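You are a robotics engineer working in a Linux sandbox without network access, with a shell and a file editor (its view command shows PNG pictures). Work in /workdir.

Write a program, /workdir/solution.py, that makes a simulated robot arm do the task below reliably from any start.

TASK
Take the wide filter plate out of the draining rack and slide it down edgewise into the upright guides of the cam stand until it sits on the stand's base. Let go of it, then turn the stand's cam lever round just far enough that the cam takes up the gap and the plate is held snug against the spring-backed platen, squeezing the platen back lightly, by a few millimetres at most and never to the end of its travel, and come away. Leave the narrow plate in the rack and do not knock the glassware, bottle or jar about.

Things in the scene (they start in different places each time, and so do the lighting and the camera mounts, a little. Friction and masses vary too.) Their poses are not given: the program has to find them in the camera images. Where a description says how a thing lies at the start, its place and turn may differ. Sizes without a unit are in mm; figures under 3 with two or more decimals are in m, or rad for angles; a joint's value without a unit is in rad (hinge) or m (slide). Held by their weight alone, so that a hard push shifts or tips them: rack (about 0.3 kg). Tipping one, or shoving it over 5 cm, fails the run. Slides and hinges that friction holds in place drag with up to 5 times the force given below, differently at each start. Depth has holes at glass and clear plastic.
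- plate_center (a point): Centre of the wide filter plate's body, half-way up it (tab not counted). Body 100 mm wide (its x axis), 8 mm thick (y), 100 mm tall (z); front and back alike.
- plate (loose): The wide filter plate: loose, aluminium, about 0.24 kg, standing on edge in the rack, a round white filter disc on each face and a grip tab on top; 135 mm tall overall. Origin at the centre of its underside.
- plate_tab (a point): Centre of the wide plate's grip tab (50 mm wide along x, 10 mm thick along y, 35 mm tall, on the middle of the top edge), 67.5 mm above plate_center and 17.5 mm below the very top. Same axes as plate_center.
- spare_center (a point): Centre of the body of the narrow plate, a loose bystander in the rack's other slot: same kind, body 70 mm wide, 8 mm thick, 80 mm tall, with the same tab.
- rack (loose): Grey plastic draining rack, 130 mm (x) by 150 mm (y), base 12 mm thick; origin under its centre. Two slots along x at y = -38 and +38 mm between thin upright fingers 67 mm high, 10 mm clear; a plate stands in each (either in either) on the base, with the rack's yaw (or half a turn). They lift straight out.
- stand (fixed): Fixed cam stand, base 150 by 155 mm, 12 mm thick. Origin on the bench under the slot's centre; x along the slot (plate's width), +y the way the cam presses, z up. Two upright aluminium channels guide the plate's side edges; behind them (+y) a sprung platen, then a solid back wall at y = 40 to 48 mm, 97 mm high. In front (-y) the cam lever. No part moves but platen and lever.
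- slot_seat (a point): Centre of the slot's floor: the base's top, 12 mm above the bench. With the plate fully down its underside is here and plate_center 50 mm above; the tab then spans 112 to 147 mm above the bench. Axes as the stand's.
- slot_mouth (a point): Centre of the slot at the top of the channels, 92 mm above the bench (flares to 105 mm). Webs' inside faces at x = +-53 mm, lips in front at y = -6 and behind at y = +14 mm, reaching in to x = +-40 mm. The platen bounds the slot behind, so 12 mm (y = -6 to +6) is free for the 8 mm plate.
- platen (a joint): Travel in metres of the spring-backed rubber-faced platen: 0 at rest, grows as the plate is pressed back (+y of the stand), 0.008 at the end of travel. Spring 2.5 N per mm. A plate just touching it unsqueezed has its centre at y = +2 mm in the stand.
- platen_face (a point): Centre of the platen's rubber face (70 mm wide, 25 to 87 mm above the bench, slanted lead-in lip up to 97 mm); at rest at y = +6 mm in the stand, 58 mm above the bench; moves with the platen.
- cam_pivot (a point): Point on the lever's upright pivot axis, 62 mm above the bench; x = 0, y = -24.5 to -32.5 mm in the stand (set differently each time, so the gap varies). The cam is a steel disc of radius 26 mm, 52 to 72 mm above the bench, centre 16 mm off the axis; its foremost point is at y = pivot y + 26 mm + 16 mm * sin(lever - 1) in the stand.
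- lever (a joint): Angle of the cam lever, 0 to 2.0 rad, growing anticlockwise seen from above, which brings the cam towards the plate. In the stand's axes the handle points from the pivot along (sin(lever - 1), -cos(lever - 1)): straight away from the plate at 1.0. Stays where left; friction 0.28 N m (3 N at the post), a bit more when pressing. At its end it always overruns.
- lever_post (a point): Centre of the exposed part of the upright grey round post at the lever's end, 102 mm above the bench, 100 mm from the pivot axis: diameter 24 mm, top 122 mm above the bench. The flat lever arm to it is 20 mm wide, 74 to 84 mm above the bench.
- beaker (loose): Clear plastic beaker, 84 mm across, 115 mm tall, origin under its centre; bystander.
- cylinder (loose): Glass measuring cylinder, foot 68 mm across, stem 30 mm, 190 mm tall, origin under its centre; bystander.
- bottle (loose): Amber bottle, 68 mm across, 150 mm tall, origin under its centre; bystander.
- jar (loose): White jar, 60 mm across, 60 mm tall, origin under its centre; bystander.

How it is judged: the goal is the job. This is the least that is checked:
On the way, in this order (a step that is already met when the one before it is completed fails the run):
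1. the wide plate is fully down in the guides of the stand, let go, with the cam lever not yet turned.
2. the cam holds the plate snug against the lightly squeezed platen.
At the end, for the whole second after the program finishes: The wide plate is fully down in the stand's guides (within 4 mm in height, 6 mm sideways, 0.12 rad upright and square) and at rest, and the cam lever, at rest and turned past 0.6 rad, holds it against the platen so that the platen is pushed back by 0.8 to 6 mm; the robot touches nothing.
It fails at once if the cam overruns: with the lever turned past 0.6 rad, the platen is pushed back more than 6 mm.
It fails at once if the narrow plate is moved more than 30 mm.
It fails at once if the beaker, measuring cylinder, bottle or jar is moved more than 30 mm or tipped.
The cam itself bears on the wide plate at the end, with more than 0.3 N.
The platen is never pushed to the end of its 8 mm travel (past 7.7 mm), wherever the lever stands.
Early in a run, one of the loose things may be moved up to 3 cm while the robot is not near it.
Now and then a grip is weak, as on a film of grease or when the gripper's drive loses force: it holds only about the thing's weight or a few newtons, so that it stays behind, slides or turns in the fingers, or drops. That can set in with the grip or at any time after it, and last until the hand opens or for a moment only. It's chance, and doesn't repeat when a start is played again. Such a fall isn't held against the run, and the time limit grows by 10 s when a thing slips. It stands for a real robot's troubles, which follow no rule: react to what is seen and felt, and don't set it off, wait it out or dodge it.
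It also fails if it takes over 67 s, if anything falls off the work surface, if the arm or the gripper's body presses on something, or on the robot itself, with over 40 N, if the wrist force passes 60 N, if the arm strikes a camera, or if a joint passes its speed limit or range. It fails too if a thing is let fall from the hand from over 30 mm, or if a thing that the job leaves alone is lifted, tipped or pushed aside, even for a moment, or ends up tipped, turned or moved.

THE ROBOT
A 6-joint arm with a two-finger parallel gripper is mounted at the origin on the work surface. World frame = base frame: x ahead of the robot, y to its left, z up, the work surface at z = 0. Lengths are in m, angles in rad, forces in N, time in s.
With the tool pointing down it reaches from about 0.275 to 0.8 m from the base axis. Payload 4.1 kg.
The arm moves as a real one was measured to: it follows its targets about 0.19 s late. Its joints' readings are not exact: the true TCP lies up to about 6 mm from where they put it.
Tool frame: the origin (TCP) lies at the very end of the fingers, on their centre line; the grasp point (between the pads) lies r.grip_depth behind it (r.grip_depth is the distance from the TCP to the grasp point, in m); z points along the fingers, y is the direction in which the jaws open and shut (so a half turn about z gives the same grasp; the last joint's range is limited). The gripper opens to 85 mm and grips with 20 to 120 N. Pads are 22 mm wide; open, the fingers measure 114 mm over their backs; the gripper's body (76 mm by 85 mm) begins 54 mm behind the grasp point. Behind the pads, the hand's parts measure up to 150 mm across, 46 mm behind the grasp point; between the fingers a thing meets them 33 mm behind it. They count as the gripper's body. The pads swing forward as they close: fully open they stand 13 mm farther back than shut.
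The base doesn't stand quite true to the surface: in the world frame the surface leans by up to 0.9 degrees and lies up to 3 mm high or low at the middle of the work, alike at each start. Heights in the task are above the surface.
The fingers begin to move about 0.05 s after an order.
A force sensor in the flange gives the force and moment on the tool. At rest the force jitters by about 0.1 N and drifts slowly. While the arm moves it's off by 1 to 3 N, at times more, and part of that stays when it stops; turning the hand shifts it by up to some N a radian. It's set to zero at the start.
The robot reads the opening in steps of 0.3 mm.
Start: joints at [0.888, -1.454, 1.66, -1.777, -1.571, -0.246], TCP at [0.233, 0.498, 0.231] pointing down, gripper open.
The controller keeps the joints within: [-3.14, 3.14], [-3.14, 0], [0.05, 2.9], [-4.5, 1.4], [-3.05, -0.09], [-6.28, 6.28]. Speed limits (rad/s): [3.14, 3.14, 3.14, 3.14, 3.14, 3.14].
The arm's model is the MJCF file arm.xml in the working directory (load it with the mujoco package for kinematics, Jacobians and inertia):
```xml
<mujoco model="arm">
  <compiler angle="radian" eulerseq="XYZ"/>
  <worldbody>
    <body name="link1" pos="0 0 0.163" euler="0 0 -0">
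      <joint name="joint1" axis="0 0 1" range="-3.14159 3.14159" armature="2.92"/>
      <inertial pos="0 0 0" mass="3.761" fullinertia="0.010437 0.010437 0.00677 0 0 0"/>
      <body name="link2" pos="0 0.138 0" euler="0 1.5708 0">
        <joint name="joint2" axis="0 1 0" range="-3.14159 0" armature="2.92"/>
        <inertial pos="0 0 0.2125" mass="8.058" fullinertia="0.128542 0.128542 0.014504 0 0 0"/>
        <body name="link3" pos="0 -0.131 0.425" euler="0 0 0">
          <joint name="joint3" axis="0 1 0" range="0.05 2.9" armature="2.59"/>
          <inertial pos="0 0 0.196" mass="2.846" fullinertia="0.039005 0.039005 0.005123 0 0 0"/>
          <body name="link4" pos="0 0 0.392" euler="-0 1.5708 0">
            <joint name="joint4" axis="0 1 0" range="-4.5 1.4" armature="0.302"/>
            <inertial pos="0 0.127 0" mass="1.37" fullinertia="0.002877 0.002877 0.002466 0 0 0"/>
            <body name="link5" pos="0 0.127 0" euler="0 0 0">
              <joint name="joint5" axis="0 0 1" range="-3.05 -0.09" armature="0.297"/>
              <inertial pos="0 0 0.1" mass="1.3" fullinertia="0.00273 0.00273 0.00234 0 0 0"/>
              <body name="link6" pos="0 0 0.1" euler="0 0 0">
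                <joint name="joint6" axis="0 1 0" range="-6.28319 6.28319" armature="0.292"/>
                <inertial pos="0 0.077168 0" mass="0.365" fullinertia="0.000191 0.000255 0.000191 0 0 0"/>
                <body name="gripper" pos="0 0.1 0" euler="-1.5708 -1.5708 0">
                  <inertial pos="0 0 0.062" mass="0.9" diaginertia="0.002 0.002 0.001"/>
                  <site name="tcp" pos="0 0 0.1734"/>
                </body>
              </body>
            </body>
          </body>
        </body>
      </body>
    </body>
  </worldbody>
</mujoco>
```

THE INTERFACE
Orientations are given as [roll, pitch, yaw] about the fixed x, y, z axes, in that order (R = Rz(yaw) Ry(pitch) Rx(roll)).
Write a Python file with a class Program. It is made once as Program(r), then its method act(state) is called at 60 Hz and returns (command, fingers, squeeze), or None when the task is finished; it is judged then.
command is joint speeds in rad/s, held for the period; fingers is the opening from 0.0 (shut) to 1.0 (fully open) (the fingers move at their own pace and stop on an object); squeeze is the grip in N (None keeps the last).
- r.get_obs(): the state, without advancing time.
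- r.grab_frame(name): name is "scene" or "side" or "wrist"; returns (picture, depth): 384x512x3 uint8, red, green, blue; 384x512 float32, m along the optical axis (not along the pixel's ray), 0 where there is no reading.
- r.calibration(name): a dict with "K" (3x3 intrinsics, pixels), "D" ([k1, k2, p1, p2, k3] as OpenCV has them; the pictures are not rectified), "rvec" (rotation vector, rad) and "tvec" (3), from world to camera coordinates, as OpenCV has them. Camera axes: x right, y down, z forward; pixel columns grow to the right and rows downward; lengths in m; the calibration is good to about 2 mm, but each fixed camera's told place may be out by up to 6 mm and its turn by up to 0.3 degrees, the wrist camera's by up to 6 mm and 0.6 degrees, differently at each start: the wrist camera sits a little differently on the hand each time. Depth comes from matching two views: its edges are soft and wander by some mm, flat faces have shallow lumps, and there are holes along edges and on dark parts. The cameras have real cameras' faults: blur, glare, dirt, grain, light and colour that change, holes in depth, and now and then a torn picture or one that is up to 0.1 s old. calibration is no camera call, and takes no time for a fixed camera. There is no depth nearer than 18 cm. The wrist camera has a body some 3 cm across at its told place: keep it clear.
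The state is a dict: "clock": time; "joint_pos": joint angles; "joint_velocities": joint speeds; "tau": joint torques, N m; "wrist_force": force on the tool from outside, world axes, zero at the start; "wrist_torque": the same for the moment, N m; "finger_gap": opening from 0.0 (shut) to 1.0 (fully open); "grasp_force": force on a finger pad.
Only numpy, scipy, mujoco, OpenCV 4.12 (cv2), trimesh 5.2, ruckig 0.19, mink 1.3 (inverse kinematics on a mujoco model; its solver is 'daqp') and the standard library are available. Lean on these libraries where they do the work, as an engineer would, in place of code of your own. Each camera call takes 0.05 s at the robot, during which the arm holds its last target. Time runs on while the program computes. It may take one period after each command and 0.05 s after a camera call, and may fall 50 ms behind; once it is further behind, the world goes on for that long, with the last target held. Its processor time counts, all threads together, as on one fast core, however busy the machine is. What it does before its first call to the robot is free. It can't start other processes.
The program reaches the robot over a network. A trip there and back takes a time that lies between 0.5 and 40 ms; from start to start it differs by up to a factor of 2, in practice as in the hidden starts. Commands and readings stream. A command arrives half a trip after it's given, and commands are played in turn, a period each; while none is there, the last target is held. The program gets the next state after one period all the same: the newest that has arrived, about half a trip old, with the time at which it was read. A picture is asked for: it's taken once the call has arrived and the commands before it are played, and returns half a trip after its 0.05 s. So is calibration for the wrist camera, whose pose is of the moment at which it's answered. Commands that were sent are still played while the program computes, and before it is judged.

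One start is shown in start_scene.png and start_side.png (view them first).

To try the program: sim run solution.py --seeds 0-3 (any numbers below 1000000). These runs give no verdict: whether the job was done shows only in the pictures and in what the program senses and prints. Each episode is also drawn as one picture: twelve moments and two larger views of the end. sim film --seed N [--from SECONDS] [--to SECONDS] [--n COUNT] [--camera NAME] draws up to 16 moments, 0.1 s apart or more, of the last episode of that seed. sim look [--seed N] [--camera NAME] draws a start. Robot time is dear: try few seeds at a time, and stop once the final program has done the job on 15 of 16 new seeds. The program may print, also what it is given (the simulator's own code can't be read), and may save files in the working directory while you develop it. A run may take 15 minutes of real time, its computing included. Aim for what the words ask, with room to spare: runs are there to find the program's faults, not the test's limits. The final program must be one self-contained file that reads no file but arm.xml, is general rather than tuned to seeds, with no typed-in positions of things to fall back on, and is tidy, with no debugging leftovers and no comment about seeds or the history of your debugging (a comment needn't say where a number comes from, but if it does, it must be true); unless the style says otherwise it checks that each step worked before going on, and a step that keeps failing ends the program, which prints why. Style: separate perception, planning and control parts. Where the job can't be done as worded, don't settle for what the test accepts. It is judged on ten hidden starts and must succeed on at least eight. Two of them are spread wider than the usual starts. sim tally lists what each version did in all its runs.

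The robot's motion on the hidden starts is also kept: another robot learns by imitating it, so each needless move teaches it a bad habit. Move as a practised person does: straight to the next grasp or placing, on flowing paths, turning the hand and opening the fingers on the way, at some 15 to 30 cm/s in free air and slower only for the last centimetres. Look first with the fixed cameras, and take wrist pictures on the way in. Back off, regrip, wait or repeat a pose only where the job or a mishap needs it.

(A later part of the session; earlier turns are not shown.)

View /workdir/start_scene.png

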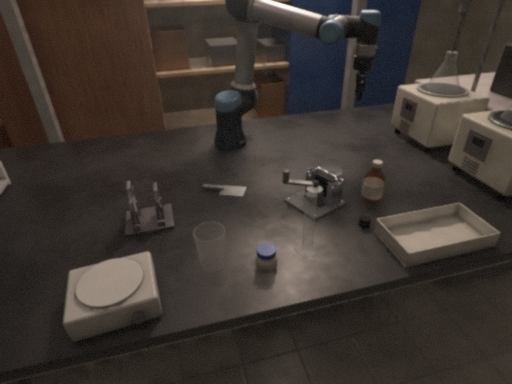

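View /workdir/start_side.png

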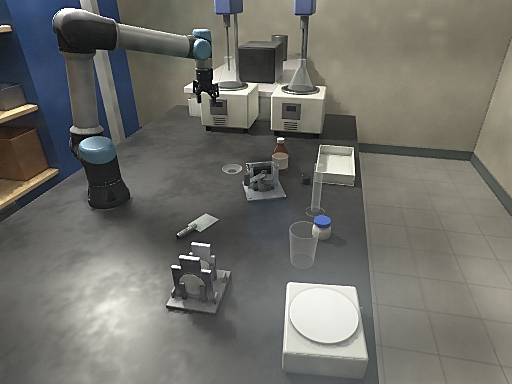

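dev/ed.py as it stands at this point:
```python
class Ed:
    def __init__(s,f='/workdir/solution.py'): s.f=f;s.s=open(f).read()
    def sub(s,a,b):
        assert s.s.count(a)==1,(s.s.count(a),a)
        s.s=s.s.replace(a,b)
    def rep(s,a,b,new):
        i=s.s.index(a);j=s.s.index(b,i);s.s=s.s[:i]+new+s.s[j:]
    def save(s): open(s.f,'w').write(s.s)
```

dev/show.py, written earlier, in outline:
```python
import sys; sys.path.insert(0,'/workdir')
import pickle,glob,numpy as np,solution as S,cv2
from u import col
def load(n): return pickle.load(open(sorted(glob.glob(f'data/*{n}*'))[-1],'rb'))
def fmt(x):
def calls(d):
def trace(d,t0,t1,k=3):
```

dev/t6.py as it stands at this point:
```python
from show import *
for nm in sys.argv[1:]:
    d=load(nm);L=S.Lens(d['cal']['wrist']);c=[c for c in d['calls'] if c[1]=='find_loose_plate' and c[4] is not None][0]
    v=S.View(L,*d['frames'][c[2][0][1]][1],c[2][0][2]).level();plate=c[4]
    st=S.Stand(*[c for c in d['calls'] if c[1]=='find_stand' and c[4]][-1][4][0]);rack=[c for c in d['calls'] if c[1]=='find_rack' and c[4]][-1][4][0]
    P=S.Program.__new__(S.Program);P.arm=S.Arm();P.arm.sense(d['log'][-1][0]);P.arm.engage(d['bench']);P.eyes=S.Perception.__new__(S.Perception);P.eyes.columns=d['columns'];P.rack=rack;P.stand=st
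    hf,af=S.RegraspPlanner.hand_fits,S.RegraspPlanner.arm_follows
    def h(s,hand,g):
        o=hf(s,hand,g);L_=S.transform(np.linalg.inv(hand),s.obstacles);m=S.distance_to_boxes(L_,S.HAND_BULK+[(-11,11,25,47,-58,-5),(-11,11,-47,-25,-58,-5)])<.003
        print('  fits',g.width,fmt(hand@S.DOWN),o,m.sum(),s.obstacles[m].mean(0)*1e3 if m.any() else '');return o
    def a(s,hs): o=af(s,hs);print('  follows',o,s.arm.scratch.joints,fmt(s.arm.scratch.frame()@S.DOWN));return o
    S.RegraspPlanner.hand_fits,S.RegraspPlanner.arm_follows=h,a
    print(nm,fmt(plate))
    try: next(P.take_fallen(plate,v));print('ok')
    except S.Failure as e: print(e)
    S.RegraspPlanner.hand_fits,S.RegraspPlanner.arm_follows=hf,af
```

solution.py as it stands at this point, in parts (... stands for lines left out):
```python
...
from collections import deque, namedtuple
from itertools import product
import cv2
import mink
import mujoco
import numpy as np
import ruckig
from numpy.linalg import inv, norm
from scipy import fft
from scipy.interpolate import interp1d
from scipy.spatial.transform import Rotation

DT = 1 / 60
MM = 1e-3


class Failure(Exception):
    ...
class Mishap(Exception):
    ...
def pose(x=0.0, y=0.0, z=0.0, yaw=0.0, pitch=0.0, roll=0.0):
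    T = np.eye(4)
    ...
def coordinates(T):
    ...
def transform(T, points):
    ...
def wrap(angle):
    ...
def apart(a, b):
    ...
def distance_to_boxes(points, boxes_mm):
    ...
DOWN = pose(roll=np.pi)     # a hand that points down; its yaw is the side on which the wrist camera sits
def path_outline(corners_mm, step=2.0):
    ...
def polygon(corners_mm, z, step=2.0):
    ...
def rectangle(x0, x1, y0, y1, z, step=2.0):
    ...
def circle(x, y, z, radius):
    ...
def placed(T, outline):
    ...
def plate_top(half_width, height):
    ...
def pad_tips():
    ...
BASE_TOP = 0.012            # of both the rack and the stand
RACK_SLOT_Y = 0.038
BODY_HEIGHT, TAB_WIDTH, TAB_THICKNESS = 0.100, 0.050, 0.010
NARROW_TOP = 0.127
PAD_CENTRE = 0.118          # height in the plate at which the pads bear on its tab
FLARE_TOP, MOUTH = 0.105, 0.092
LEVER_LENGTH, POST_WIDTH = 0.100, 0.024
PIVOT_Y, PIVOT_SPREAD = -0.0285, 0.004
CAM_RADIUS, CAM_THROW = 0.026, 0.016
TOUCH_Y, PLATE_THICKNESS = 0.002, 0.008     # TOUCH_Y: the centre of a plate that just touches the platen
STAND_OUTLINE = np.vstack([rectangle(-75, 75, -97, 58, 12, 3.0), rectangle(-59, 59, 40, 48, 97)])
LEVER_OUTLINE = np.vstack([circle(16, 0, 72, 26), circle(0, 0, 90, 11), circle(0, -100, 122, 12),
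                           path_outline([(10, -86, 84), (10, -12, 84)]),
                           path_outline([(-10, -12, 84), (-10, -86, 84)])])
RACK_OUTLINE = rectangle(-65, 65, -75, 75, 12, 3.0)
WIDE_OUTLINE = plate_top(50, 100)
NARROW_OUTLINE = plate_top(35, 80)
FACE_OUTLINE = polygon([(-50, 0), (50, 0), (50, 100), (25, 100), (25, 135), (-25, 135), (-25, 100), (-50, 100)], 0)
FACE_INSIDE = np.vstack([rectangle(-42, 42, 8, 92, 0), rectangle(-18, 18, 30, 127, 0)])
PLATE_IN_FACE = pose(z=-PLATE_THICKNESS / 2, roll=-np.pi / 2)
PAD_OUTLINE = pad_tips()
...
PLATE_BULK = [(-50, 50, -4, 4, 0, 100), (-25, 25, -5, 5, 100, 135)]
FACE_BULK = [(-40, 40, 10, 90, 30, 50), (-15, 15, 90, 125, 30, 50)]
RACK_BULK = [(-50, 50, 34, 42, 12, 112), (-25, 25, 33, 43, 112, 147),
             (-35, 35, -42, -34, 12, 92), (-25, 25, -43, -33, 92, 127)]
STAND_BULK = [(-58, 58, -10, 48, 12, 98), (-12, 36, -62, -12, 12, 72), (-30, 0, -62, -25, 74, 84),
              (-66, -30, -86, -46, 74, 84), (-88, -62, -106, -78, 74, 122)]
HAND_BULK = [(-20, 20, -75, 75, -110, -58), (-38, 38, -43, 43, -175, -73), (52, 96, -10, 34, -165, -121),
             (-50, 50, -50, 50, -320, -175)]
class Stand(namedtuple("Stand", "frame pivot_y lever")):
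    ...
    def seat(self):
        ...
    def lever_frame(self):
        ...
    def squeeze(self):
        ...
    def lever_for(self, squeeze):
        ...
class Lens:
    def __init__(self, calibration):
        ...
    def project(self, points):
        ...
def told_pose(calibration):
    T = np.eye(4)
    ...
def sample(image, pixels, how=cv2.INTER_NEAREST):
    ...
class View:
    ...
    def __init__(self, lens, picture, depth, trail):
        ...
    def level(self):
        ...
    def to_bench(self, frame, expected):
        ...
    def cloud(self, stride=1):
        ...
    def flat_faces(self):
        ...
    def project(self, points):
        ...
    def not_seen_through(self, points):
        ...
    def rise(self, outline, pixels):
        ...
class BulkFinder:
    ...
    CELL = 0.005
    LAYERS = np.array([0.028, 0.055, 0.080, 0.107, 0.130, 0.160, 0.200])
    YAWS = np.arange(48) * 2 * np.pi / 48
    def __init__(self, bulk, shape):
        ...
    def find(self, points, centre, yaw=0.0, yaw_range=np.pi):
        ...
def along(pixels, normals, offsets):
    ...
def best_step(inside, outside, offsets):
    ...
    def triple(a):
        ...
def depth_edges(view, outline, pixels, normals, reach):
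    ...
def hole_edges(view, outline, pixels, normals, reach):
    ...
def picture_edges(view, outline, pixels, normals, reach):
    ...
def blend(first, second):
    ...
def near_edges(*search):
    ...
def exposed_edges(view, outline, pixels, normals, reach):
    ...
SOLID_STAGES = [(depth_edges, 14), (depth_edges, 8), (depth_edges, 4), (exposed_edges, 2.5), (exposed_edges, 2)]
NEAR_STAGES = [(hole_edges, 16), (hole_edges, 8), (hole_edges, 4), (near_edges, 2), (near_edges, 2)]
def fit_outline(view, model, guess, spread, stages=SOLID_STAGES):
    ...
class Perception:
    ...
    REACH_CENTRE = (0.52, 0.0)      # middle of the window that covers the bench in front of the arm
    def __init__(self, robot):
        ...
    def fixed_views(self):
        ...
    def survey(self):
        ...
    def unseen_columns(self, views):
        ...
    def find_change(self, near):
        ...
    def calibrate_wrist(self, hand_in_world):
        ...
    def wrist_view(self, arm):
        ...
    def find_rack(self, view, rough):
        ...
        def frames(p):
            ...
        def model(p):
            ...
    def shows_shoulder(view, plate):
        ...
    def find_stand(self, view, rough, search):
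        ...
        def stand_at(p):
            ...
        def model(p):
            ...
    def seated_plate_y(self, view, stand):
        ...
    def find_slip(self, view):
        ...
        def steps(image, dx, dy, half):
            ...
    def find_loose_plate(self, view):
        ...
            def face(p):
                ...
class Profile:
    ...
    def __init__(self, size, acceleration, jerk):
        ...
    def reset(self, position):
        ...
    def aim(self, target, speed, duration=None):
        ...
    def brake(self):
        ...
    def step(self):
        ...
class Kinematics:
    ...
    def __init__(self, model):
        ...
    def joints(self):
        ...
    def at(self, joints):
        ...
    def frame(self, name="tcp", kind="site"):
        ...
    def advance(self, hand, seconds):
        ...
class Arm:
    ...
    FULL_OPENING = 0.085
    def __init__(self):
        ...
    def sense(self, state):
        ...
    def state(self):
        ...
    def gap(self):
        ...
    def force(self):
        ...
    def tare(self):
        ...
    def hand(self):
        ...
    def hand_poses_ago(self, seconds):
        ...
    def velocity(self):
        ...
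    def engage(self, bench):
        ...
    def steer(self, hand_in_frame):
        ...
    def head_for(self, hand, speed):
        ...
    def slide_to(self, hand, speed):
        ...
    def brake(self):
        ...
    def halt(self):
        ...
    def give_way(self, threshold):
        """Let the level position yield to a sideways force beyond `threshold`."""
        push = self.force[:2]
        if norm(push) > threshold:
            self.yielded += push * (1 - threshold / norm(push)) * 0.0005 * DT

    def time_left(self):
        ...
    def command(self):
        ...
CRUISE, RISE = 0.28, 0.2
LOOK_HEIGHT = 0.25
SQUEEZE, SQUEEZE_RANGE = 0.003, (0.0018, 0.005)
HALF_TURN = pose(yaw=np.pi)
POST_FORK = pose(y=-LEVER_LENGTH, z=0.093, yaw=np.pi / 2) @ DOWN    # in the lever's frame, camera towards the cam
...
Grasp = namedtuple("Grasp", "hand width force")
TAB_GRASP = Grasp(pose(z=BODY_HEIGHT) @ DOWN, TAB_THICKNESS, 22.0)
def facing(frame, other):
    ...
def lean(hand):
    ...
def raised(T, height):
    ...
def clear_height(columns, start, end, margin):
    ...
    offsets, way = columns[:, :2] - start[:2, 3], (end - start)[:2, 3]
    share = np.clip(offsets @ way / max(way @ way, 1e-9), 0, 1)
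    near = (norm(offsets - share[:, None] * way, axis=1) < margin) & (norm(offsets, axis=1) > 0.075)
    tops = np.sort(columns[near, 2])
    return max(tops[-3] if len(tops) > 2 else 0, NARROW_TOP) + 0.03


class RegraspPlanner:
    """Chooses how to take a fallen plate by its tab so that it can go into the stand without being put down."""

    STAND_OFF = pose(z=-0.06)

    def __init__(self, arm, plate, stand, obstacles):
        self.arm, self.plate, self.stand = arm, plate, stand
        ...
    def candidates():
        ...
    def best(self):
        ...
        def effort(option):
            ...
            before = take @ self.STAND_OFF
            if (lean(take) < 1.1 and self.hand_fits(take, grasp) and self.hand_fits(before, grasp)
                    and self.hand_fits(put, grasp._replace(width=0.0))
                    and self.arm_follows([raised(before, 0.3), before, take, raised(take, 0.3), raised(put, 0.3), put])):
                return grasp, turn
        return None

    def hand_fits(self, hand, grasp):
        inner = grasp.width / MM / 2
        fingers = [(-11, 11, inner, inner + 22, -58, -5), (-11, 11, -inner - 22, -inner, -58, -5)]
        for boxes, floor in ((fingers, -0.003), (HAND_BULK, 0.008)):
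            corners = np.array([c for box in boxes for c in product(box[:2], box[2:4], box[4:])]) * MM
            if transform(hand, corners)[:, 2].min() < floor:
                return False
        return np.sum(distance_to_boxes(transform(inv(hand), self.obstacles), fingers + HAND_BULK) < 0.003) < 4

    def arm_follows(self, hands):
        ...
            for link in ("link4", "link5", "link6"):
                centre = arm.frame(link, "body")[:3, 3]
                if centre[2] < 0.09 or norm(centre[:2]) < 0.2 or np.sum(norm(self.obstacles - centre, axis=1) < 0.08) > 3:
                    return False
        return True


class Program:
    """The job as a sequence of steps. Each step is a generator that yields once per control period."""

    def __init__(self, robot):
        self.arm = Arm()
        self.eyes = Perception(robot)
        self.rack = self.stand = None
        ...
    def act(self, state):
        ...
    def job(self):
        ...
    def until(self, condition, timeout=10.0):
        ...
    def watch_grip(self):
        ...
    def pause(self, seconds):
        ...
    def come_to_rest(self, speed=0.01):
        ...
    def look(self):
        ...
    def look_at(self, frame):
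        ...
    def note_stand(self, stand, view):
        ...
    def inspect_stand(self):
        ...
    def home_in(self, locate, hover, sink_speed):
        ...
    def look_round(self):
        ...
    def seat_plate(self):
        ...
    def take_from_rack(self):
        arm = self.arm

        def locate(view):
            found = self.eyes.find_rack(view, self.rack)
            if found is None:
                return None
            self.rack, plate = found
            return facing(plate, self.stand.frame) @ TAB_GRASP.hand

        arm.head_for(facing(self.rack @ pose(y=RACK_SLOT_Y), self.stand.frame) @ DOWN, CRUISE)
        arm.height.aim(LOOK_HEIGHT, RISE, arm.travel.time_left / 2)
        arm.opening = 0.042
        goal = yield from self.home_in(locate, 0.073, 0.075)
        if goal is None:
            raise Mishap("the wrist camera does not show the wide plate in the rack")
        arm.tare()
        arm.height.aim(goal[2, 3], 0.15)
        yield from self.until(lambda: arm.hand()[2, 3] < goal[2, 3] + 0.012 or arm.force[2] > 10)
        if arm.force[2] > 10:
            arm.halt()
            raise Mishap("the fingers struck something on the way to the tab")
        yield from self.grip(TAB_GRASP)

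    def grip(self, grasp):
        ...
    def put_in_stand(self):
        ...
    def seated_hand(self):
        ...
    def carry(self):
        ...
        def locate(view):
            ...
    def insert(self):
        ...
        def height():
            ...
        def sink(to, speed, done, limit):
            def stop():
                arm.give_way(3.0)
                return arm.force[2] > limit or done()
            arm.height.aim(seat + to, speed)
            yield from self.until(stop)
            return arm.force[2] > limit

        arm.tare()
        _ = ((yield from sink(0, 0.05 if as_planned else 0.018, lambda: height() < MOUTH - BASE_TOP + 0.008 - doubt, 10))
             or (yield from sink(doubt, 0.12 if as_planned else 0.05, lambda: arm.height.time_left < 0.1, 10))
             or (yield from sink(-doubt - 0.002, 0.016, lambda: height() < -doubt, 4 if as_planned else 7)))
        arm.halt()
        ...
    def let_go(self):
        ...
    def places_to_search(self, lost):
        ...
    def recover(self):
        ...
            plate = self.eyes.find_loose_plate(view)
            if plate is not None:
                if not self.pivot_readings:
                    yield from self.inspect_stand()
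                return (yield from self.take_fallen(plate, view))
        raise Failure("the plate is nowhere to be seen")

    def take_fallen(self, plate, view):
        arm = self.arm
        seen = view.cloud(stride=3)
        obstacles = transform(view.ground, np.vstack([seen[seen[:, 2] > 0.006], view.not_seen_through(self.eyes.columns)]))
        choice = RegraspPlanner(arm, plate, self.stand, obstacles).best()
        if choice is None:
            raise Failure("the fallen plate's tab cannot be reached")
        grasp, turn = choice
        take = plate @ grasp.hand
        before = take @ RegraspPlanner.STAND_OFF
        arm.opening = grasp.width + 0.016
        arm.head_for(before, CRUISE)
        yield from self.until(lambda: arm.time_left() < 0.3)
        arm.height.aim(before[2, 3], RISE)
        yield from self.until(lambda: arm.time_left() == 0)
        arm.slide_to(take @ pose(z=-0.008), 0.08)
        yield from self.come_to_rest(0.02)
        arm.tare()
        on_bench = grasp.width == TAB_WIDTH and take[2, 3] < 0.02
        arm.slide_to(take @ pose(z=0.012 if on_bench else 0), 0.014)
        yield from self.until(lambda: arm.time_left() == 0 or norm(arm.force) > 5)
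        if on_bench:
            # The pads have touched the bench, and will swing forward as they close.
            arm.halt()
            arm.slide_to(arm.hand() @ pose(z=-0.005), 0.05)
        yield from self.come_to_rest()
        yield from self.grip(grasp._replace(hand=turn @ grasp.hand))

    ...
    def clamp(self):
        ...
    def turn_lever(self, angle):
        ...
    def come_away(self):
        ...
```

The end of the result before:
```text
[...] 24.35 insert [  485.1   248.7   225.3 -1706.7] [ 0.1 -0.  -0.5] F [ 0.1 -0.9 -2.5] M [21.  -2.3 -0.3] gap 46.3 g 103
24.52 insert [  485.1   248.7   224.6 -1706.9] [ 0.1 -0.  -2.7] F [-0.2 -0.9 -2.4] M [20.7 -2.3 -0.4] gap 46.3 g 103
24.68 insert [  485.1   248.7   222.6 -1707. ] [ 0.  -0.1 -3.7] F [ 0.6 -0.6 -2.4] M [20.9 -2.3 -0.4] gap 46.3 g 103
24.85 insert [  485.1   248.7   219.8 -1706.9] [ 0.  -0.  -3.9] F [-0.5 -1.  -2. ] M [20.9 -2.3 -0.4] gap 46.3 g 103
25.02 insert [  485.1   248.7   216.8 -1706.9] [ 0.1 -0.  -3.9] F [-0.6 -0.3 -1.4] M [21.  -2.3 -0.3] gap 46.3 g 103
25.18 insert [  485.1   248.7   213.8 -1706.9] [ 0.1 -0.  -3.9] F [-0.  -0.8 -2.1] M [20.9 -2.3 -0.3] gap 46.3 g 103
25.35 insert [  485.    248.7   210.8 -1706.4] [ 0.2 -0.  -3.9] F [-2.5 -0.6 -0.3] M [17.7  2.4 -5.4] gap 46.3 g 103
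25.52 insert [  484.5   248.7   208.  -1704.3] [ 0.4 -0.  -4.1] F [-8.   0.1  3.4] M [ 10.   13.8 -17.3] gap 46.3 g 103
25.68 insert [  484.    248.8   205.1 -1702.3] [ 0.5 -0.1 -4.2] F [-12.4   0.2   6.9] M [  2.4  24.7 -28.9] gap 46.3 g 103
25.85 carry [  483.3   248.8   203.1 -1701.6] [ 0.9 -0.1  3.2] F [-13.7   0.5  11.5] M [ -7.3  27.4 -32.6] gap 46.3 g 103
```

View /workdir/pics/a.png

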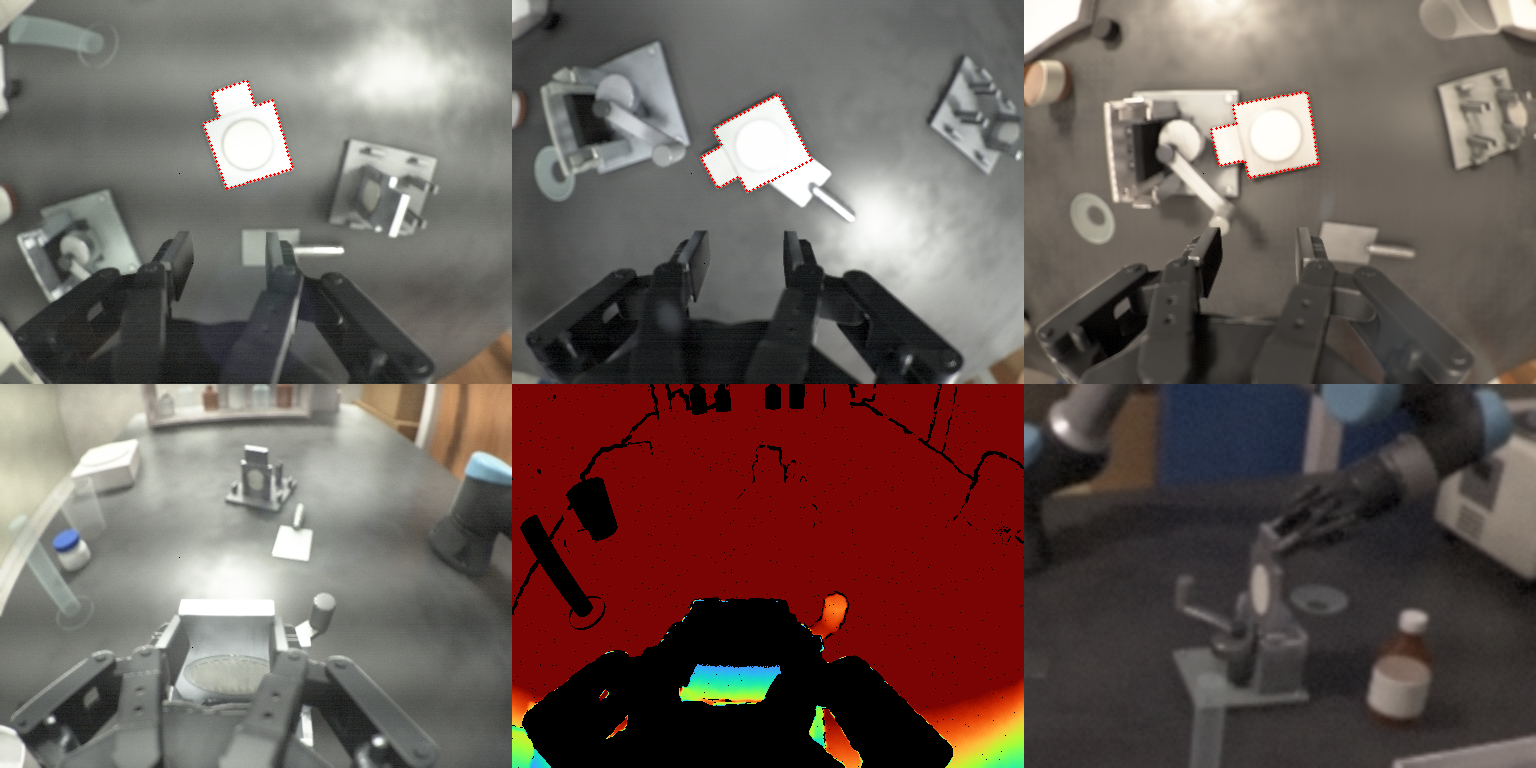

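```bash
cd /workdir; python - <<'E'
import sys;sys.path.insert(0,'dev')
from ed import Ed
e=Ed()
e.rep("class RegraspPlanner:","    def hand_fits",'''def face_grasp(pitch, yaw):
    """On the tab's faces, leaning by `pitch` along the plate's width."""
    return TAB_GRASP._replace(hand=pose(z=PAD_CENTRE, pitch=pitch) @ pose(z=BODY_HEIGHT - PAD_CENTRE, yaw=yaw) @ DOWN)


def edge_grasp(roll, yaw):
    """On the tab's side edges, leaning by `roll` towards the plate's -y. The pads stay clear of its +y face's plane."""
    tips = pose(y=0.003 - 0.011 * abs(np.cos(roll)), z=PAD_CENTRE - 0.01 * np.cos(roll), roll=roll)
    return Grasp(tips @ pose(z=-0.0034, yaw=yaw) @ DOWN, TAB_WIDTH, 100.0)


class RegraspPlanner:
    """Chooses how to take a fallen plate by its tab, so that a leaning hand can stand it up and seat it."""

    STAND_OFF = pose(z=-0.06)
    SIDES = (np.pi / 2, -np.pi / 2)
    FOR_SEATING = ([face_grasp(*turns) for turns in product((0, 0.5, -0.5, 0.9, -0.9), (0, np.pi))]
                   + [edge_grasp(*turns) for turns in product((0.8, 1.05), SIDES)])
    FOR_SHIFTING = [edge_grasp(*turns) for turns in product((1.57, 1.95, 1.2, 2.3, 0.8), SIDES)]

    def __init__(self, arm, plate, stand, obstacles):
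        self.arm, self.plate, self.stand = arm, plate, stand
        obstacles = obstacles[distance_to_boxes(transform(inv(plate), obstacles), PLATE_BULK) > 0.008]
        self.obstacles = np.unique(np.round(obstacles / 0.005), axis=0) * 0.005
        self.tree = cKDTree(self.obstacles)

    def seating(self, plate):
        """A grasp for the plate at this pose and the turn about its own z with which to seat it, or None."""
        def effort(option):
            take, put = ends(*option)
            yaws = [coordinates(hand @ DOWN)[3] for hand in (self.arm.hand(), take, put, self.stand.frame @ DOWN)]
            return lean(take) + 1.2 * lean(put) + np.abs(np.diff(yaws)) @ (0.05, 0.05, 0.08)

        def ends(grasp, turn):
            return plate @ grasp.hand, self.stand.seat() @ turn @ grasp.hand

        grasps = [grasp for grasp in self.FOR_SEATING if self.can_take(plate, grasp)]
        for grasp, turn in sorted(product(grasps, (np.eye(4), HALF_TURN)), key=effort):
            take, put = ends(grasp, turn)
            if self.hand_fits(put, 0.0) and self.arm_follows(take, put):
                return grasp, turn
        return None

    def shifting(self):
        """A grasp, and a flat pose near by to lay the plate in, from which it can be seated; or None."""
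        grasps = [grasp for grasp in self.FOR_SHIFTING if self.can_take(self.plate, grasp)]
        x, y, _ = transform(self.plate, np.array([0, 0, BODY_HEIGHT / 2]))
        yaw = np.arctan2(-self.plate[0, 2], self.plate[1, 2])
        steps = (0, -0.06, 0.06, -0.12, 0.12)
        moves = sorted(product(steps, steps, np.arange(-5, 7) * np.pi / 6), key=lambda m: norm(m[:2]) + 0.05 * abs(m[2]))
        for dx, dy, turn in moves if grasps else ():
            place = (pose(x + dx, y + dy, self.stand.frame[2, 3] + 0.009, yaw + turn)
                     @ pose(y=-BODY_HEIGHT / 2) @ PLATE_IN_FACE)
            if self.clashes(place, [(-65, 65, -200, 20, -15, 150)]):
                continue
            grasp = next((g for g in grasps if self.can_take(place, g)), None)
            if grasp and self.seating(place) and self.arm_follows(self.plate @ grasp.hand, place @ grasp.hand):
                return grasp, place
        return None

    def can_take(self, plate, grasp):
        take = plate @ grasp.hand
        return lean(take) < 1.0 and all(self.hand_fits(hand, grasp.width) for hand in (take, take @ self.STAND_OFF))

    def clashes(self, frame, boxes):
        near = self.obstacles[self.tree.query_ball_point(frame[:3, 3], np.abs(boxes).max() * MM + 0.03)]
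        return len(near) > 2 and np.sum(distance_to_boxes(transform(inv(frame), near), boxes) < 0.003) > 2

''')
e.rep("    def hand_fits","class Program:",'''    def hand_fits(self, hand, width):
        inner = width / MM / 2
        fingers = [(-11, 11, inner, inner + 22, -58, -5), (-11, 11, -inner - 22, -inner, -58, -5)]
        for boxes, floor in ((fingers, -0.003), (HAND_BULK, 0.008)):
            corners = np.array([c for box in boxes for c in product(box[:2], box[2:4], box[4:])]) * MM
            if transform(hand, corners)[:, 2].min() < self.stand.frame[2, 3] + floor or self.clashes(hand, boxes):
                return False
        return True

    def arm_follows(self, take, put):
        """Whether the arm can go from above to `take` and over to `put`, its wrist clear of itself and all else."""
        arm = self.arm.scratch.at(self.arm.commanded.joints)
        before = take @ self.STAND_OFF
        for goal in (raised(before, 0.3), before, take, raised(take, 0.3), raised(put, 0.3), put):
            for way_point in np.linspace(coordinates(arm.frame() @ DOWN), coordinates(goal @ DOWN), 9)[1:]:
                hand = pose(*way_point) @ DOWN
                for _ in range(3):
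                    arm.advance(hand, 0.2)
                if norm(arm.frame() - hand) > 0.005 or not (0.35 < arm.joints[2] < 2.6 and -2.65 < arm.joints[4] < -0.5):
                    return False
            for link in ("link4", "link5", "link6"):
                centre = arm.frame(link, "body")[:3, 3]
                if centre[2] < 0.09 or norm(centre[:2]) < 0.2 or len(self.tree.query_ball_point(centre, 0.08)) > 2:
                    return False
        return True


''')
e.sub("from scipy.spatial.transform","from scipy.spatial import cKDTree\nfrom scipy.spatial.transform")
e.rep("        choice = RegraspPlanner","        take = plate @ grasp.hand\n        before",'''        planner = RegraspPlanner(self.arm, plate, self.stand, obstacles)
        seating = planner.seating(plate)
        if seating is None:
            shifting = planner.shifting()
            if shifting is None:
                raise Failure("the fallen plate's tab cannot be reached")
            grasp, place = shifting
            seating = planner.seating(place)
            yield from self.pick_up(plate, grasp)
            yield from self.lay_down(place)
            plate = place
        grasp, turn = seating
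        yield from self.pick_up(plate, grasp)
        self.grasp = grasp._replace(hand=turn @ grasp.hand)

    def pick_up(self, plate, grasp):
        arm = self.arm
''')
e.sub("    def take_fallen(self, plate, view):\n        arm = self.arm\n",'    def take_fallen(self, plate, view):\n        """Take the plate so that it can be seated, first laying it elsewhere if its tab is hemmed in."""\n')
e.sub("        yield from self.grip(grasp._replace(hand=turn @ grasp.hand))\n",'''        yield from self.grip(grasp)

    def lay_down(self, place):
        arm = self.arm
        hand = place @ self.grasp.hand
        top = clear_height(self.eyes.columns, arm.hand(), hand, 0.13)
        arm.height.aim(top, RISE)
        yield from self.until(lambda: arm.height.position[0] > top - 0.02)
        arm.head_for(hand, CRUISE)
        yield from self.until(lambda: arm.time_left() < 0.1)
        arm.height.aim(hand[2, 3] + 0.008, 0.15)
        yield from self.come_to_rest(0.02)
        arm.tare()
        arm.height.aim(hand[2, 3] - 0.008, 0.015)
        yield from self.until(lambda: arm.time_left() == 0 or arm.force[2] > 5)
        arm.halt()
        self.grasp, arm.opening = None, TAB_WIDTH + 0.016
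        yield from self.pause(0.2)
        arm.height.aim(top + 0.04, RISE)
        yield from self.until(lambda: arm.height.position[0] > top - 0.03)
''')
e.sub("* 0.0005 * DT","* 0.001 * DT")
e.sub("arm.give_way(3.0)","arm.give_way(3.0 if as_planned else 2.0)")
e.sub("""        arm.halt()
        return height() < 0.04""","""        self.stand = self.stand._replace(frame=pose(*arm.yielded) @ self.stand.frame)
        arm.halt()
        return height() < 0.04""")
e.save()
E
cat > dev/t6.py <<'E'
from show import *
import time
for nm in sys.argv[1:]:
    d=load(nm);L=S.Lens(d['cal']['wrist']);c=[c for c in d['calls'] if c[1]=='find_loose_plate' and c[4] is not None][0]
    v=S.View(L,*d['frames'][c[2][0][1]][1],c[2][0][2]).level();plate=c[4]
    st=S.Stand(*[c for c in d['calls'] if c[1]=='find_stand' and c[4]][-1][4][0])
    A=S.Arm();A.sense([l for l in d['log'] if l[0]['clock']<c[0]][-1][0]);A.engage(d['bench'])
    seen=v.cloud(stride=3);t=time.time();P=S.RegraspPlanner(A,plate,st,S.transform(v.ground,np.vstack([seen[seen[:,2]>.006],v.not_seen_through(d['columns'])])))
    s=P.seating(plate);print(nm,fmt(plate),'direct',s and fmt(s[0].hand),end=' ')
    if not s: h=P.shifting();print('shift',h and (fmt(plate@h[0].hand@S.DOWN),fmt(h[1])),end='')
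    print(' %.2f s'%(time.time()-t))
E
python dev/t6.py run_538_142_9107 run_555_167_9106 run_487_249_9105 29809 29811 29808
```

```text
run_538_142_9107 [  489.   -112.9    14.4   401.     29.7 -1580.9] direct [    0.     -2.2   108.7 -1570.8   800.   3141.6]  0.04 s
run_555_167_9106 [  563.9   -32.1     9.7   139.4    -8.  -1456.5] direct None shift None 0.01 s
run_487_249_9105 [  482.    -85.7     6.8 -1610.5    -8.3 -1542.1] direct [    0.      0.5   111.3  1570.8 -1050.   3141.6]  0.04 s
29809 [  820.6  -108.5     9.3  1966.6    10.4 -1565.1] direct None shift None 2.30 s
29811 [  514.3   -84.8    11.6   600.1    31.2 -1576. ] direct [    0.     -2.2   108.7 -1570.8   800.   3141.6]  0.07 s
29808 [  563.7  -234.2    10.3  -405.5    -2.2 -1564.6] direct [   0.    -2.2  108.7 1570.8 -800.  3141.6]  0.06 s
```

```bash
cd /workdir && wc -l solution.py && sed -n 1,420p solution.py
```

```bash
cd /workdir && sed -n 420,800p solution.py
```

```bash
cd /workdir && sed -n 800,1250p solution.py
```

```text
1310 solution.py
"""Move the wide filter plate from the rack into the cam stand and clamp it lightly.

Perception  finds things roughly with the fixed cameras, then exactly by fitting their outlines to wrist pictures.
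Control     moves the hand along overlapping jerk-limited profiles and reads the force sensor.
Planning    chooses grasps and runs the steps of the job, checking each and recovering from slips.

Poses are 4x4 matrices in the bench frame: the world frame levelled to the bench top.
"""
from collections import deque, namedtuple
from itertools import product

import cv2
import mink
import mujoco
import numpy as np
import ruckig
from numpy.linalg import inv, norm
from scipy import fft
from scipy.interpolate import interp1d
from scipy.spatial import cKDTree
from scipy.spatial.transform import Rotation

DT = 1 / 60
MM = 1e-3


class Failure(Exception):
    """A step keeps failing: the program ends."""


class Mishap(Exception):
    """The plate is not where it should be and has to be looked for."""


# ======================================================================== geometry

def pose(x=0.0, y=0.0, z=0.0, yaw=0.0, pitch=0.0, roll=0.0):
    T = np.eye(4)
    T[:3, :3] = Rotation.from_euler("ZYX", [yaw, pitch, roll]).as_matrix()
    T[:3, 3] = x, y, z
    return T


def coordinates(T):
    """Inverse of pose()."""
    return np.r_[T[:3, 3], Rotation.from_matrix(T[:3, :3]).as_euler("ZYX")]


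def transform(T, points):
    return points @ T[:3, :3].T + T[:3, 3]


def wrap(angle):
    return (angle + np.pi) % (2 * np.pi) - np.pi


def apart(a, b):
    """Level distance between two poses."""
    return norm((a - b)[:2, 3])


def distance_to_boxes(points, boxes_mm):
    """Distance of each point from the nearest of the boxes (x0, x1, y0, y1, z0, z1); 0 inside one."""
    return np.min([norm(np.maximum(np.maximum(box[::2] - points, points - box[1::2]), 0), axis=-1)
                   for box in np.array(boxes_mm) * MM], axis=0)


DOWN = pose(roll=np.pi)     # a hand that points down; its yaw is the side on which the wrist camera sits


# ======================================================================== shapes of the things
# An outline is an array [sample, (point, tangent, face normal), xyz] along the rim of a face,
# running anticlockwise as seen from outside.

def path_outline(corners_mm, step=2.0):
    samples = []
    for a, b in zip(np.array(corners_mm[:-1], float), np.array(corners_mm[1:], float)):
        n = max(1, round(norm(b - a) / step))
        samples += [[(a + (b - a) * (i + 0.5) / n) * MM, (b - a) / norm(b - a), (0, 0, 1)] for i in range(n)]
    return np.array(samples)


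def polygon(corners_mm, z, step=2.0):
    return path_outline([(x, y, z) for x, y in [*corners_mm, corners_mm[0]]], step)


def rectangle(x0, x1, y0, y1, z, step=2.0):
    return polygon([(x0, y0), (x1, y0), (x1, y1), (x0, y1)], z, step)


def circle(x, y, z, radius):
    turn = np.linspace(0, 2 * np.pi, round(np.pi * radius), endpoint=False)
    return polygon(np.c_[x + radius * np.cos(turn), y + radius * np.sin(turn)], z)


def placed(T, outline):
    moved = outline @ T[:3, :3].T
    moved[:, 0] += T[:3, 3]
    return moved


def plate_top(half_width, height):
    """The upward faces of an upright plate: its tab's top and its two shoulders."""
    shoulder = path_outline([(25, -4, height), (half_width, -4, height), (half_width, 4, height), (25, 4, height)], 1.0)
    return np.vstack([rectangle(-25, 25, -5, 5, height + 35, 1.0), shoulder, placed(pose(yaw=np.pi), shoulder)])


def pad_tips():
    """Silhouette of the two fully open pads' tips as the wrist camera sees them, in the tool frame."""
    pad = np.array([(10.7, 50, -19), (10.7, 50, -13), (10.7, 42.8, -13), (-10.7, 42.8, -13), (-10.7, 42.8, -24)])
    return np.vstack([path_outline(pad, 0.7), path_outline(pad[::-1] * (1, -1, 1), 0.7)])


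BASE_TOP = 0.012            # of both the rack and the stand
RACK_SLOT_Y = 0.038
BODY_HEIGHT, TAB_WIDTH, TAB_THICKNESS = 0.100, 0.050, 0.010
NARROW_TOP = 0.127
PAD_CENTRE = 0.118          # height in the plate at which the pads bear on its tab
FLARE_TOP, MOUTH = 0.105, 0.092
LEVER_LENGTH, POST_WIDTH = 0.100, 0.024
PIVOT_Y, PIVOT_SPREAD = -0.0285, 0.004
CAM_RADIUS, CAM_THROW = 0.026, 0.016
TOUCH_Y, PLATE_THICKNESS = 0.002, 0.008     # TOUCH_Y: the centre of a plate that just touches the platen

STAND_OUTLINE = np.vstack([rectangle(-75, 75, -97, 58, 12, 3.0), rectangle(-59, 59, 40, 48, 97)])
LEVER_OUTLINE = np.vstack([circle(16, 0, 72, 26), circle(0, 0, 90, 11), circle(0, -100, 122, 12),
                           path_outline([(10, -86, 84), (10, -12, 84)]),
                           path_outline([(-10, -12, 84), (-10, -86, 84)])])
RACK_OUTLINE = rectangle(-65, 65, -75, 75, 12, 3.0)
WIDE_OUTLINE = plate_top(50, 100)
NARROW_OUTLINE = plate_top(35, 80)
FACE_OUTLINE = polygon([(-50, 0), (50, 0), (50, 100), (25, 100), (25, 135), (-25, 135), (-25, 100), (-50, 100)], 0)
FACE_INSIDE = np.vstack([rectangle(-42, 42, 8, 92, 0), rectangle(-18, 18, 30, 127, 0)])
PLATE_IN_FACE = pose(z=-PLATE_THICKNESS / 2, roll=-np.pi / 2)
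PAD_OUTLINE = pad_tips()

# Rough bulk, as boxes in mm. The rack's +y is taken to be the wide plate's side.
PLATE_BULK = [(-50, 50, -4, 4, 0, 100), (-25, 25, -5, 5, 100, 135)]
FACE_BULK = [(-40, 40, 10, 90, 30, 50), (-15, 15, 90, 125, 30, 50)]
RACK_BULK = [(-50, 50, 34, 42, 12, 112), (-25, 25, 33, 43, 112, 147),
             (-35, 35, -42, -34, 12, 92), (-25, 25, -43, -33, 92, 127)]
STAND_BULK = [(-58, 58, -10, 48, 12, 98), (-12, 36, -62, -12, 12, 72), (-30, 0, -62, -25, 74, 84),
              (-66, -30, -86, -46, 74, 84), (-88, -62, -106, -78, 74, 122)]
HAND_BULK = [(-20, 20, -75, 75, -110, -58), (-38, 38, -43, 43, -175, -73), (52, 96, -10, 34, -165, -121),
             (-50, 50, -50, 50, -320, -175)]


class Stand(namedtuple("Stand", "frame pivot_y lever")):
    """The stand's pose, the cam pivot's place in it and the lever's angle."""

    def seat(self):
        """Pose of a plate fully down in the middle of the slot."""
        return self.frame @ pose(z=BASE_TOP)

    def lever_frame(self):
        """Frame on the pivot axis whose -y runs along the lever."""
        return self.frame @ pose(y=self.pivot_y, yaw=self.lever - 1)

    def squeeze(self):
        """How far the cam pushes a seated plate into the platen; negative while there is a gap."""
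        return self.pivot_y + CAM_RADIUS + CAM_THROW * np.sin(self.lever - 1) + PLATE_THICKNESS / 2 - TOUCH_Y

    def lever_for(self, squeeze):
        return 1 + np.arcsin((squeeze - self._replace(lever=1.0).squeeze()) / CAM_THROW)


# ======================================================================== perception

class Lens:
    def __init__(self, calibration):
        self.K, self.D = calibration["K"], calibration["D"]
        pixels = np.dstack(np.meshgrid(np.arange(512.0), np.arange(384.0))).reshape(-1, 1, 2)
        flat = cv2.undistortPointsIter(pixels, self.K, self.D, None, None, (cv2.TERM_CRITERIA_COUNT, 15, 0))
        self.rays = np.dstack([flat.reshape(384, 512, 2), np.ones((384, 512))]).astype(np.float32)

    def project(self, points):
        """As cv2.projectPoints, without the cost of its Jacobian."""
        k1, k2, p1, p2, k3 = self.D
        x, y = (points[:, :2] / np.maximum(points[:, 2:], 1e-3)).T
        r2 = x * x + y * y
        radial = 1 + r2 * (k1 + r2 * (k2 + r2 * k3))
        bent = np.c_[x * radial + 2 * p1 * x * y + p2 * (r2 + 2 * x * x),
                     y * radial + 2 * p2 * x * y + p1 * (r2 + 2 * y * y)]
        return bent * self.K.diagonal()[:2] + self.K[:2, 2]


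def told_pose(calibration):
    T = np.eye(4)
    T[:3, :3], T[:3, 3] = Rotation.from_rotvec(calibration["rvec"]).as_matrix(), calibration["tvec"]
    return inv(T)


def sample(image, pixels, how=cv2.INTER_NEAREST):
    return cv2.remap(image, pixels.astype(np.float32), None, how)


class View:
    """A picture and its depth. As it may be a little old, `trail` holds the camera's latest poses, newest first."""

    def __init__(self, lens, picture, depth, trail):
        self.lens, self.depth, self.trail = lens, depth, trail
        self.grey = cv2.GaussianBlur(cv2.cvtColor(picture, cv2.COLOR_RGB2GRAY).astype(np.float32), (0, 0), 0.8)
        self.camera, self.ground = trail[0], np.eye(4)
        moved = (trail[0] - trail[-1])[:3, 3]
        self.level_drift, self.height_drift = norm(moved[:2]), abs(moved[2])

    def level(self):
        """Refer the view to the bench top that it sees; `ground` leads back to the frame it came in."""
        points = self.cloud(stride=4)
        points = points[(np.abs(points[:, 2]) < 0.04) & (norm(points[:, :2], axis=1) < 0.92) & (points[:, 0] > 0.1)]
        if len(points) < 300:
            return self
        design = np.c_[points[:, :2], np.ones(len(points))]
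        plane = np.array([0, 0, np.median(points[:, 2])])
        for tolerance in (0.012, 0.007, 0.005, 0.004):
            near = np.abs(design @ plane - points[:, 2]) < tolerance
            plane = np.linalg.lstsq(design[near], points[near, 2], rcond=None)[0]
        self.ground = pose(z=plane[2], pitch=-plane[0], roll=plane[1])
        self.camera = inv(self.ground) @ self.camera
        return self

    def to_bench(self, frame, expected):
        """Transform from this view to the bench frame, for the picture's age that puts `frame` nearest `expected`."""
        return min((camera @ inv(self.camera) for camera in self.trail),
                   key=lambda T: norm((T @ frame - expected)[:3, 3] * (0.1, 0.1, 1)))

    def cloud(self, stride=1):
        """The depth readings as points, without those smeared across edges."""
        kernel = np.ones((3, 3), np.uint8)
        spread = cv2.dilate(self.depth, kernel) - cv2.erode(np.where(self.depth > 0, self.depth, np.float32(9)), kernel)
        depth = np.where(spread < 0.032 * self.depth, self.depth, 0)[::stride, ::stride]
        valid = depth > 0
        return transform(self.camera, self.lens.rays[::stride, ::stride][valid] * depth[valid, None])

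    def flat_faces(self):
        """The points of each smooth patch that is raised above the bench."""
        depth = cv2.medianBlur(self.depth, 3)
        points = transform(self.camera, self.lens.rays * depth[..., None])
        bend = np.abs(cv2.Laplacian(cv2.GaussianBlur(depth, (0, 0), 1.2), -1))
        smooth = (depth > 0) & (points[..., 2] > 0.005) & (bend < 0.0006)
        smooth = cv2.morphologyEx(smooth.astype(np.uint8), cv2.MORPH_OPEN, np.ones((5, 5), np.uint8))
        count, labels, stats, _ = cv2.connectedComponentsWithStats(smooth, connectivity=4)
        return [points[labels == i] for i in range(1, count) if 500 < stats[i, cv2.CC_STAT_AREA] < 14000]

    def project(self, points):
        return self.lens.project(transform(inv(self.camera), points))

    def not_seen_through(self, points):
        """Those of the points that may be occupied: the depth shows nothing well behind them."""
        if len(points) == 0:
            return points
        rows = np.array_split(self.project(points), len(points) // 30000 + 1)
        depth = cv2.medianBlur(self.depth, 3)
        seen = np.concatenate([sample(depth, row[None])[0] for row in rows])
        return points[seen < transform(inv(self.camera), points)[:, 2] + 0.02]

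    def rise(self, outline, pixels):
        """Height over each outline sample's face of what is seen at its row of pixels; NaN in holes."""
        depth = sample(self.depth, pixels)
        points = transform(self.camera, sample(self.lens.rays, pixels) * depth[..., None])
        return np.where(depth > 0, np.einsum("nmk,nk->nm", points - outline[:, None, 0], outline[:, 2]), np.nan)


class BulkFinder:
    """Finds an upright thing in a point cloud by correlating height layers with its rough bulk."""

    CELL = 0.005
    LAYERS = np.array([0.028, 0.055, 0.080, 0.107, 0.130, 0.160, 0.200])
    YAWS = np.arange(48) * 2 * np.pi / 48

    def __init__(self, bulk, shape):
        self.shape = shape
        span = np.arange(-28, 29) * self.CELL
        heights, xs, ys = np.meshgrid((self.LAYERS[1:] + self.LAYERS[:-1]) / 2, span, span, indexing="ij")
        spectra = []
        for yaw in self.YAWS:
            distance = distance_to_boxes(transform(pose(yaw=-yaw), np.stack([xs, ys, heights], -1)), bulk)
            weight = np.clip(1.5 - distance / 0.008, -2, 1)
            weight[(weight < 0) & (np.hypot(xs, ys) > 0.1)] = 0
            padded = np.zeros((len(heights), *shape), np.float32)
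            padded[:, :len(span), :len(span)] = weight
            spectra.append(np.conj(fft.rfft2(np.roll(padded, (-28, -28), (1, 2)))))
        self.spectra = np.array(spectra)

    def find(self, points, centre, yaw=0.0, yaw_range=np.pi):
        """Best (x, y, yaw) within the arm's reach in the window round `centre`, and its score."""
        corner = np.asarray(centre) - np.array(self.shape) * self.CELL / 2
        cells = np.c_[np.searchsorted(self.LAYERS, points[:, 2]) - 1,
                      np.round((points[:, :2] - corner) / self.CELL)].astype(int)
        occupied = np.zeros((len(self.LAYERS) - 1, *self.shape), np.float32)
        occupied[tuple(cells[((cells >= 0) & (cells < occupied.shape)).all(1)].T)] = 1
        tried = np.flatnonzero(np.abs(wrap(self.YAWS - yaw)) <= yaw_range)
        scores = fft.irfft2(np.einsum("alij,lij->aij", self.spectra[tried], fft.rfft2(occupied)))
        places = corner + np.moveaxis(np.indices(self.shape), 0, -1) * self.CELL
        scores *= norm(places, axis=-1) < 0.85
        a, i, j = np.unravel_index(scores.argmax(), scores.shape)
        return np.r_[places[i, j], wrap(self.YAWS[tried[a]])], scores[a, i, j]


# Edge detectors: each looks along the outline's normals in the image and gives, per sample, the offset in pixels
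# at which it sees the edge, and a weight.

def along(pixels, normals, offsets):
    return pixels[:, None] + normals[:, None] * offsets[:, None]


def best_step(inside, outside, offsets):
    """Where, nearest the middle, three `inside` pixels are followed by three `outside` ones."""
    def triple(a):
        return (a[:, :-2] + a[:, 1:-1] + a[:, 2:]) / 3
    strength = triple(inside)[:, :-3] * triple(outside)[:, 3:]
    middles = offsets[2:-3] + 0.5
    best = (strength - 0.01 * np.abs(middles)).argmax(1)
    peak = strength[np.arange(len(best)), best]
    return middles[best], np.where(peak > 0.35, peak, 0)


def depth_edges(view, outline, pixels, normals, reach):
    offsets = np.arange(-reach - 3, reach + 4)
    rise = view.rise(outline, along(pixels, normals, offsets))
    hole = np.isnan(rise)
    inside = np.where(hole, 0.2, np.clip(1.6 - np.abs(rise) / 0.005, 0, 1))
    outside = np.where(hole, 0.3, np.clip(-rise / 0.005 - 0.4, 0, 1))
    return best_step(inside, outside, offsets)


def hole_edges(view, outline, pixels, normals, reach):
    """For things too near for depth, whose hole in the depth is a little larger than they are."""
    offsets = np.arange(-reach - 3, reach + 4)
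    hole = (sample(view.depth, along(pixels, normals, offsets)) == 0).astype(float)
    offset, weight = best_step(hole, 1 - hole, offsets)
    return offset - 1.5, weight


def picture_edges(view, outline, pixels, normals, reach):
    offsets = np.arange(-reach - 0.75, reach + 0.8, 0.25)
    profile = sample(view.grey, along(pixels, normals, offsets), cv2.INTER_LINEAR)
    slope = np.abs(profile[:, 4:] - profile[:, :-4])
    peak, best = slope.max(1), slope.argmax(1)
    crest = np.maximum(slope - 0.7 * peak[:, None], 0)
    found = (best > 0) & (best < slope.shape[1] - 1) & (peak > 2)
    return crest @ offsets[2:-2] / (crest.sum(1) + 1e-9), found * np.minimum(peak / 10, 1)


def blend(first, second):
    weight = first[1] + second[1]
    return (first[0] * first[1] + second[0] * second[1]) / (weight + 1e-9), weight


def near_edges(*search):
    """Picture edges, backed up by the depth's holes where the picture has no contrast."""
    offset, weight = hole_edges(*search)
    return blend(picture_edges(*search), (offset, 0.15 * weight))


def exposed_edges(view, outline, pixels, normals, reach):
    """Picture edges that the depth shows to be in sight, backed up by the depth's own steps."""
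    rise = view.rise(outline, along(pixels, normals, np.arange(-3, 5)))
    in_sight = (np.abs(rise[:, 0]) < 0.008) & (rise[:, -1] < -0.003)
    dropped = np.nan_to_num(np.clip(rise / np.minimum(rise[:, -1:], -0.003), 0, 1), nan=0.5)
    outward = np.cross(outline[:, 1], outline[:, 2])
    silhouette = ((outline[:, 0] - view.camera[:3, 3]) * outward).sum(1) > -0.01
    offset, weight = blend(picture_edges(view, outline, pixels, normals, reach), (4.5 - dropped.sum(1), 0.2 * silhouette))
    return offset, in_sight * weight


SOLID_STAGES = [(depth_edges, 14), (depth_edges, 8), (depth_edges, 4), (exposed_edges, 2.5), (exposed_edges, 2)]
NEAR_STAGES = [(hole_edges, 16), (hole_edges, 8), (hole_edges, 4), (near_edges, 2), (near_edges, 2)]


def fit_outline(view, model, guess, spread, stages=SOLID_STAGES):
    """Adjust the parameters of `model` (parameters -> outline) so that it lies on the edges seen.

    Returns them and, per outline sample, whether an edge was found there.
    """
    x = np.array(guess, float)
    prior = np.diag(4 / np.square(spread))
    for detector, reach in stages:
        outline = model(x)
        pixels = view.project(outline[:, 0])
        tangents = view.project(outline[:, 0] + 1e-4 * outline[:, 1]) - pixels
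        normals = tangents[:, ::-1] * (-1, 1) / (norm(tangents, axis=1, keepdims=True) + 1e-12)
        offset, weight = detector(view, outline, pixels, normals, reach)
        jacobian = np.array([((view.project(model(x + nudge)[:, 0]) - pixels) * normals).sum(1) / 1e-5
                             for nudge in 1e-5 * np.eye(len(x))]).T
        step = np.zeros(len(x))
        for scale in reach * np.array([0.8, 0.6, 0.4, 0.3, 0.3]):
            robust = weight / (1 + ((offset - jacobian @ step) / scale) ** 2)
            step = np.linalg.solve(jacobian.T @ (jacobian * robust[:, None]) + prior,
                                   jacobian.T @ (robust * offset) + prior @ (guess - x))
        x += step
    return x, (weight > 0) & (np.abs(offset - jacobian @ step) < 1.2)


class Perception:
    """Cameras in, poses out. A find_ method returns None when the view does not show the thing."""

    REACH_CENTRE = (0.52, 0.0)      # middle of the window that covers the bench in front of the arm

    def __init__(self, robot):
        self.robot = robot
        self.rack_far, self.stand_far = (BulkFinder(bulk, (180, 320)) for bulk in (RACK_BULK, STAND_BULK))
        self.rack_near, self.stand_near, self.face_near = (BulkFinder(bulk, (64, 64))
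                                                           for bulk in (RACK_BULK, STAND_BULK, FACE_BULK))
        self.lenses = {}
        self.bench = self.mount = self.columns = self.first_views = None

    # ------------------------------------------------------------------ fixed cameras

    def fixed_views(self):
        views = []
        for name in ("scene", "side"):
            calibration = self.robot.calibration(name)
            if name not in self.lenses:
                self.lenses[name] = Lens(calibration)
            views.append(View(self.lenses[name], *self.robot.grab_frame(name), [told_pose(calibration)]).level())
        return views

    def survey(self):
        """Rough poses of the rack and the stand, or None. Also sets the bench frame and maps the obstacles."""
```

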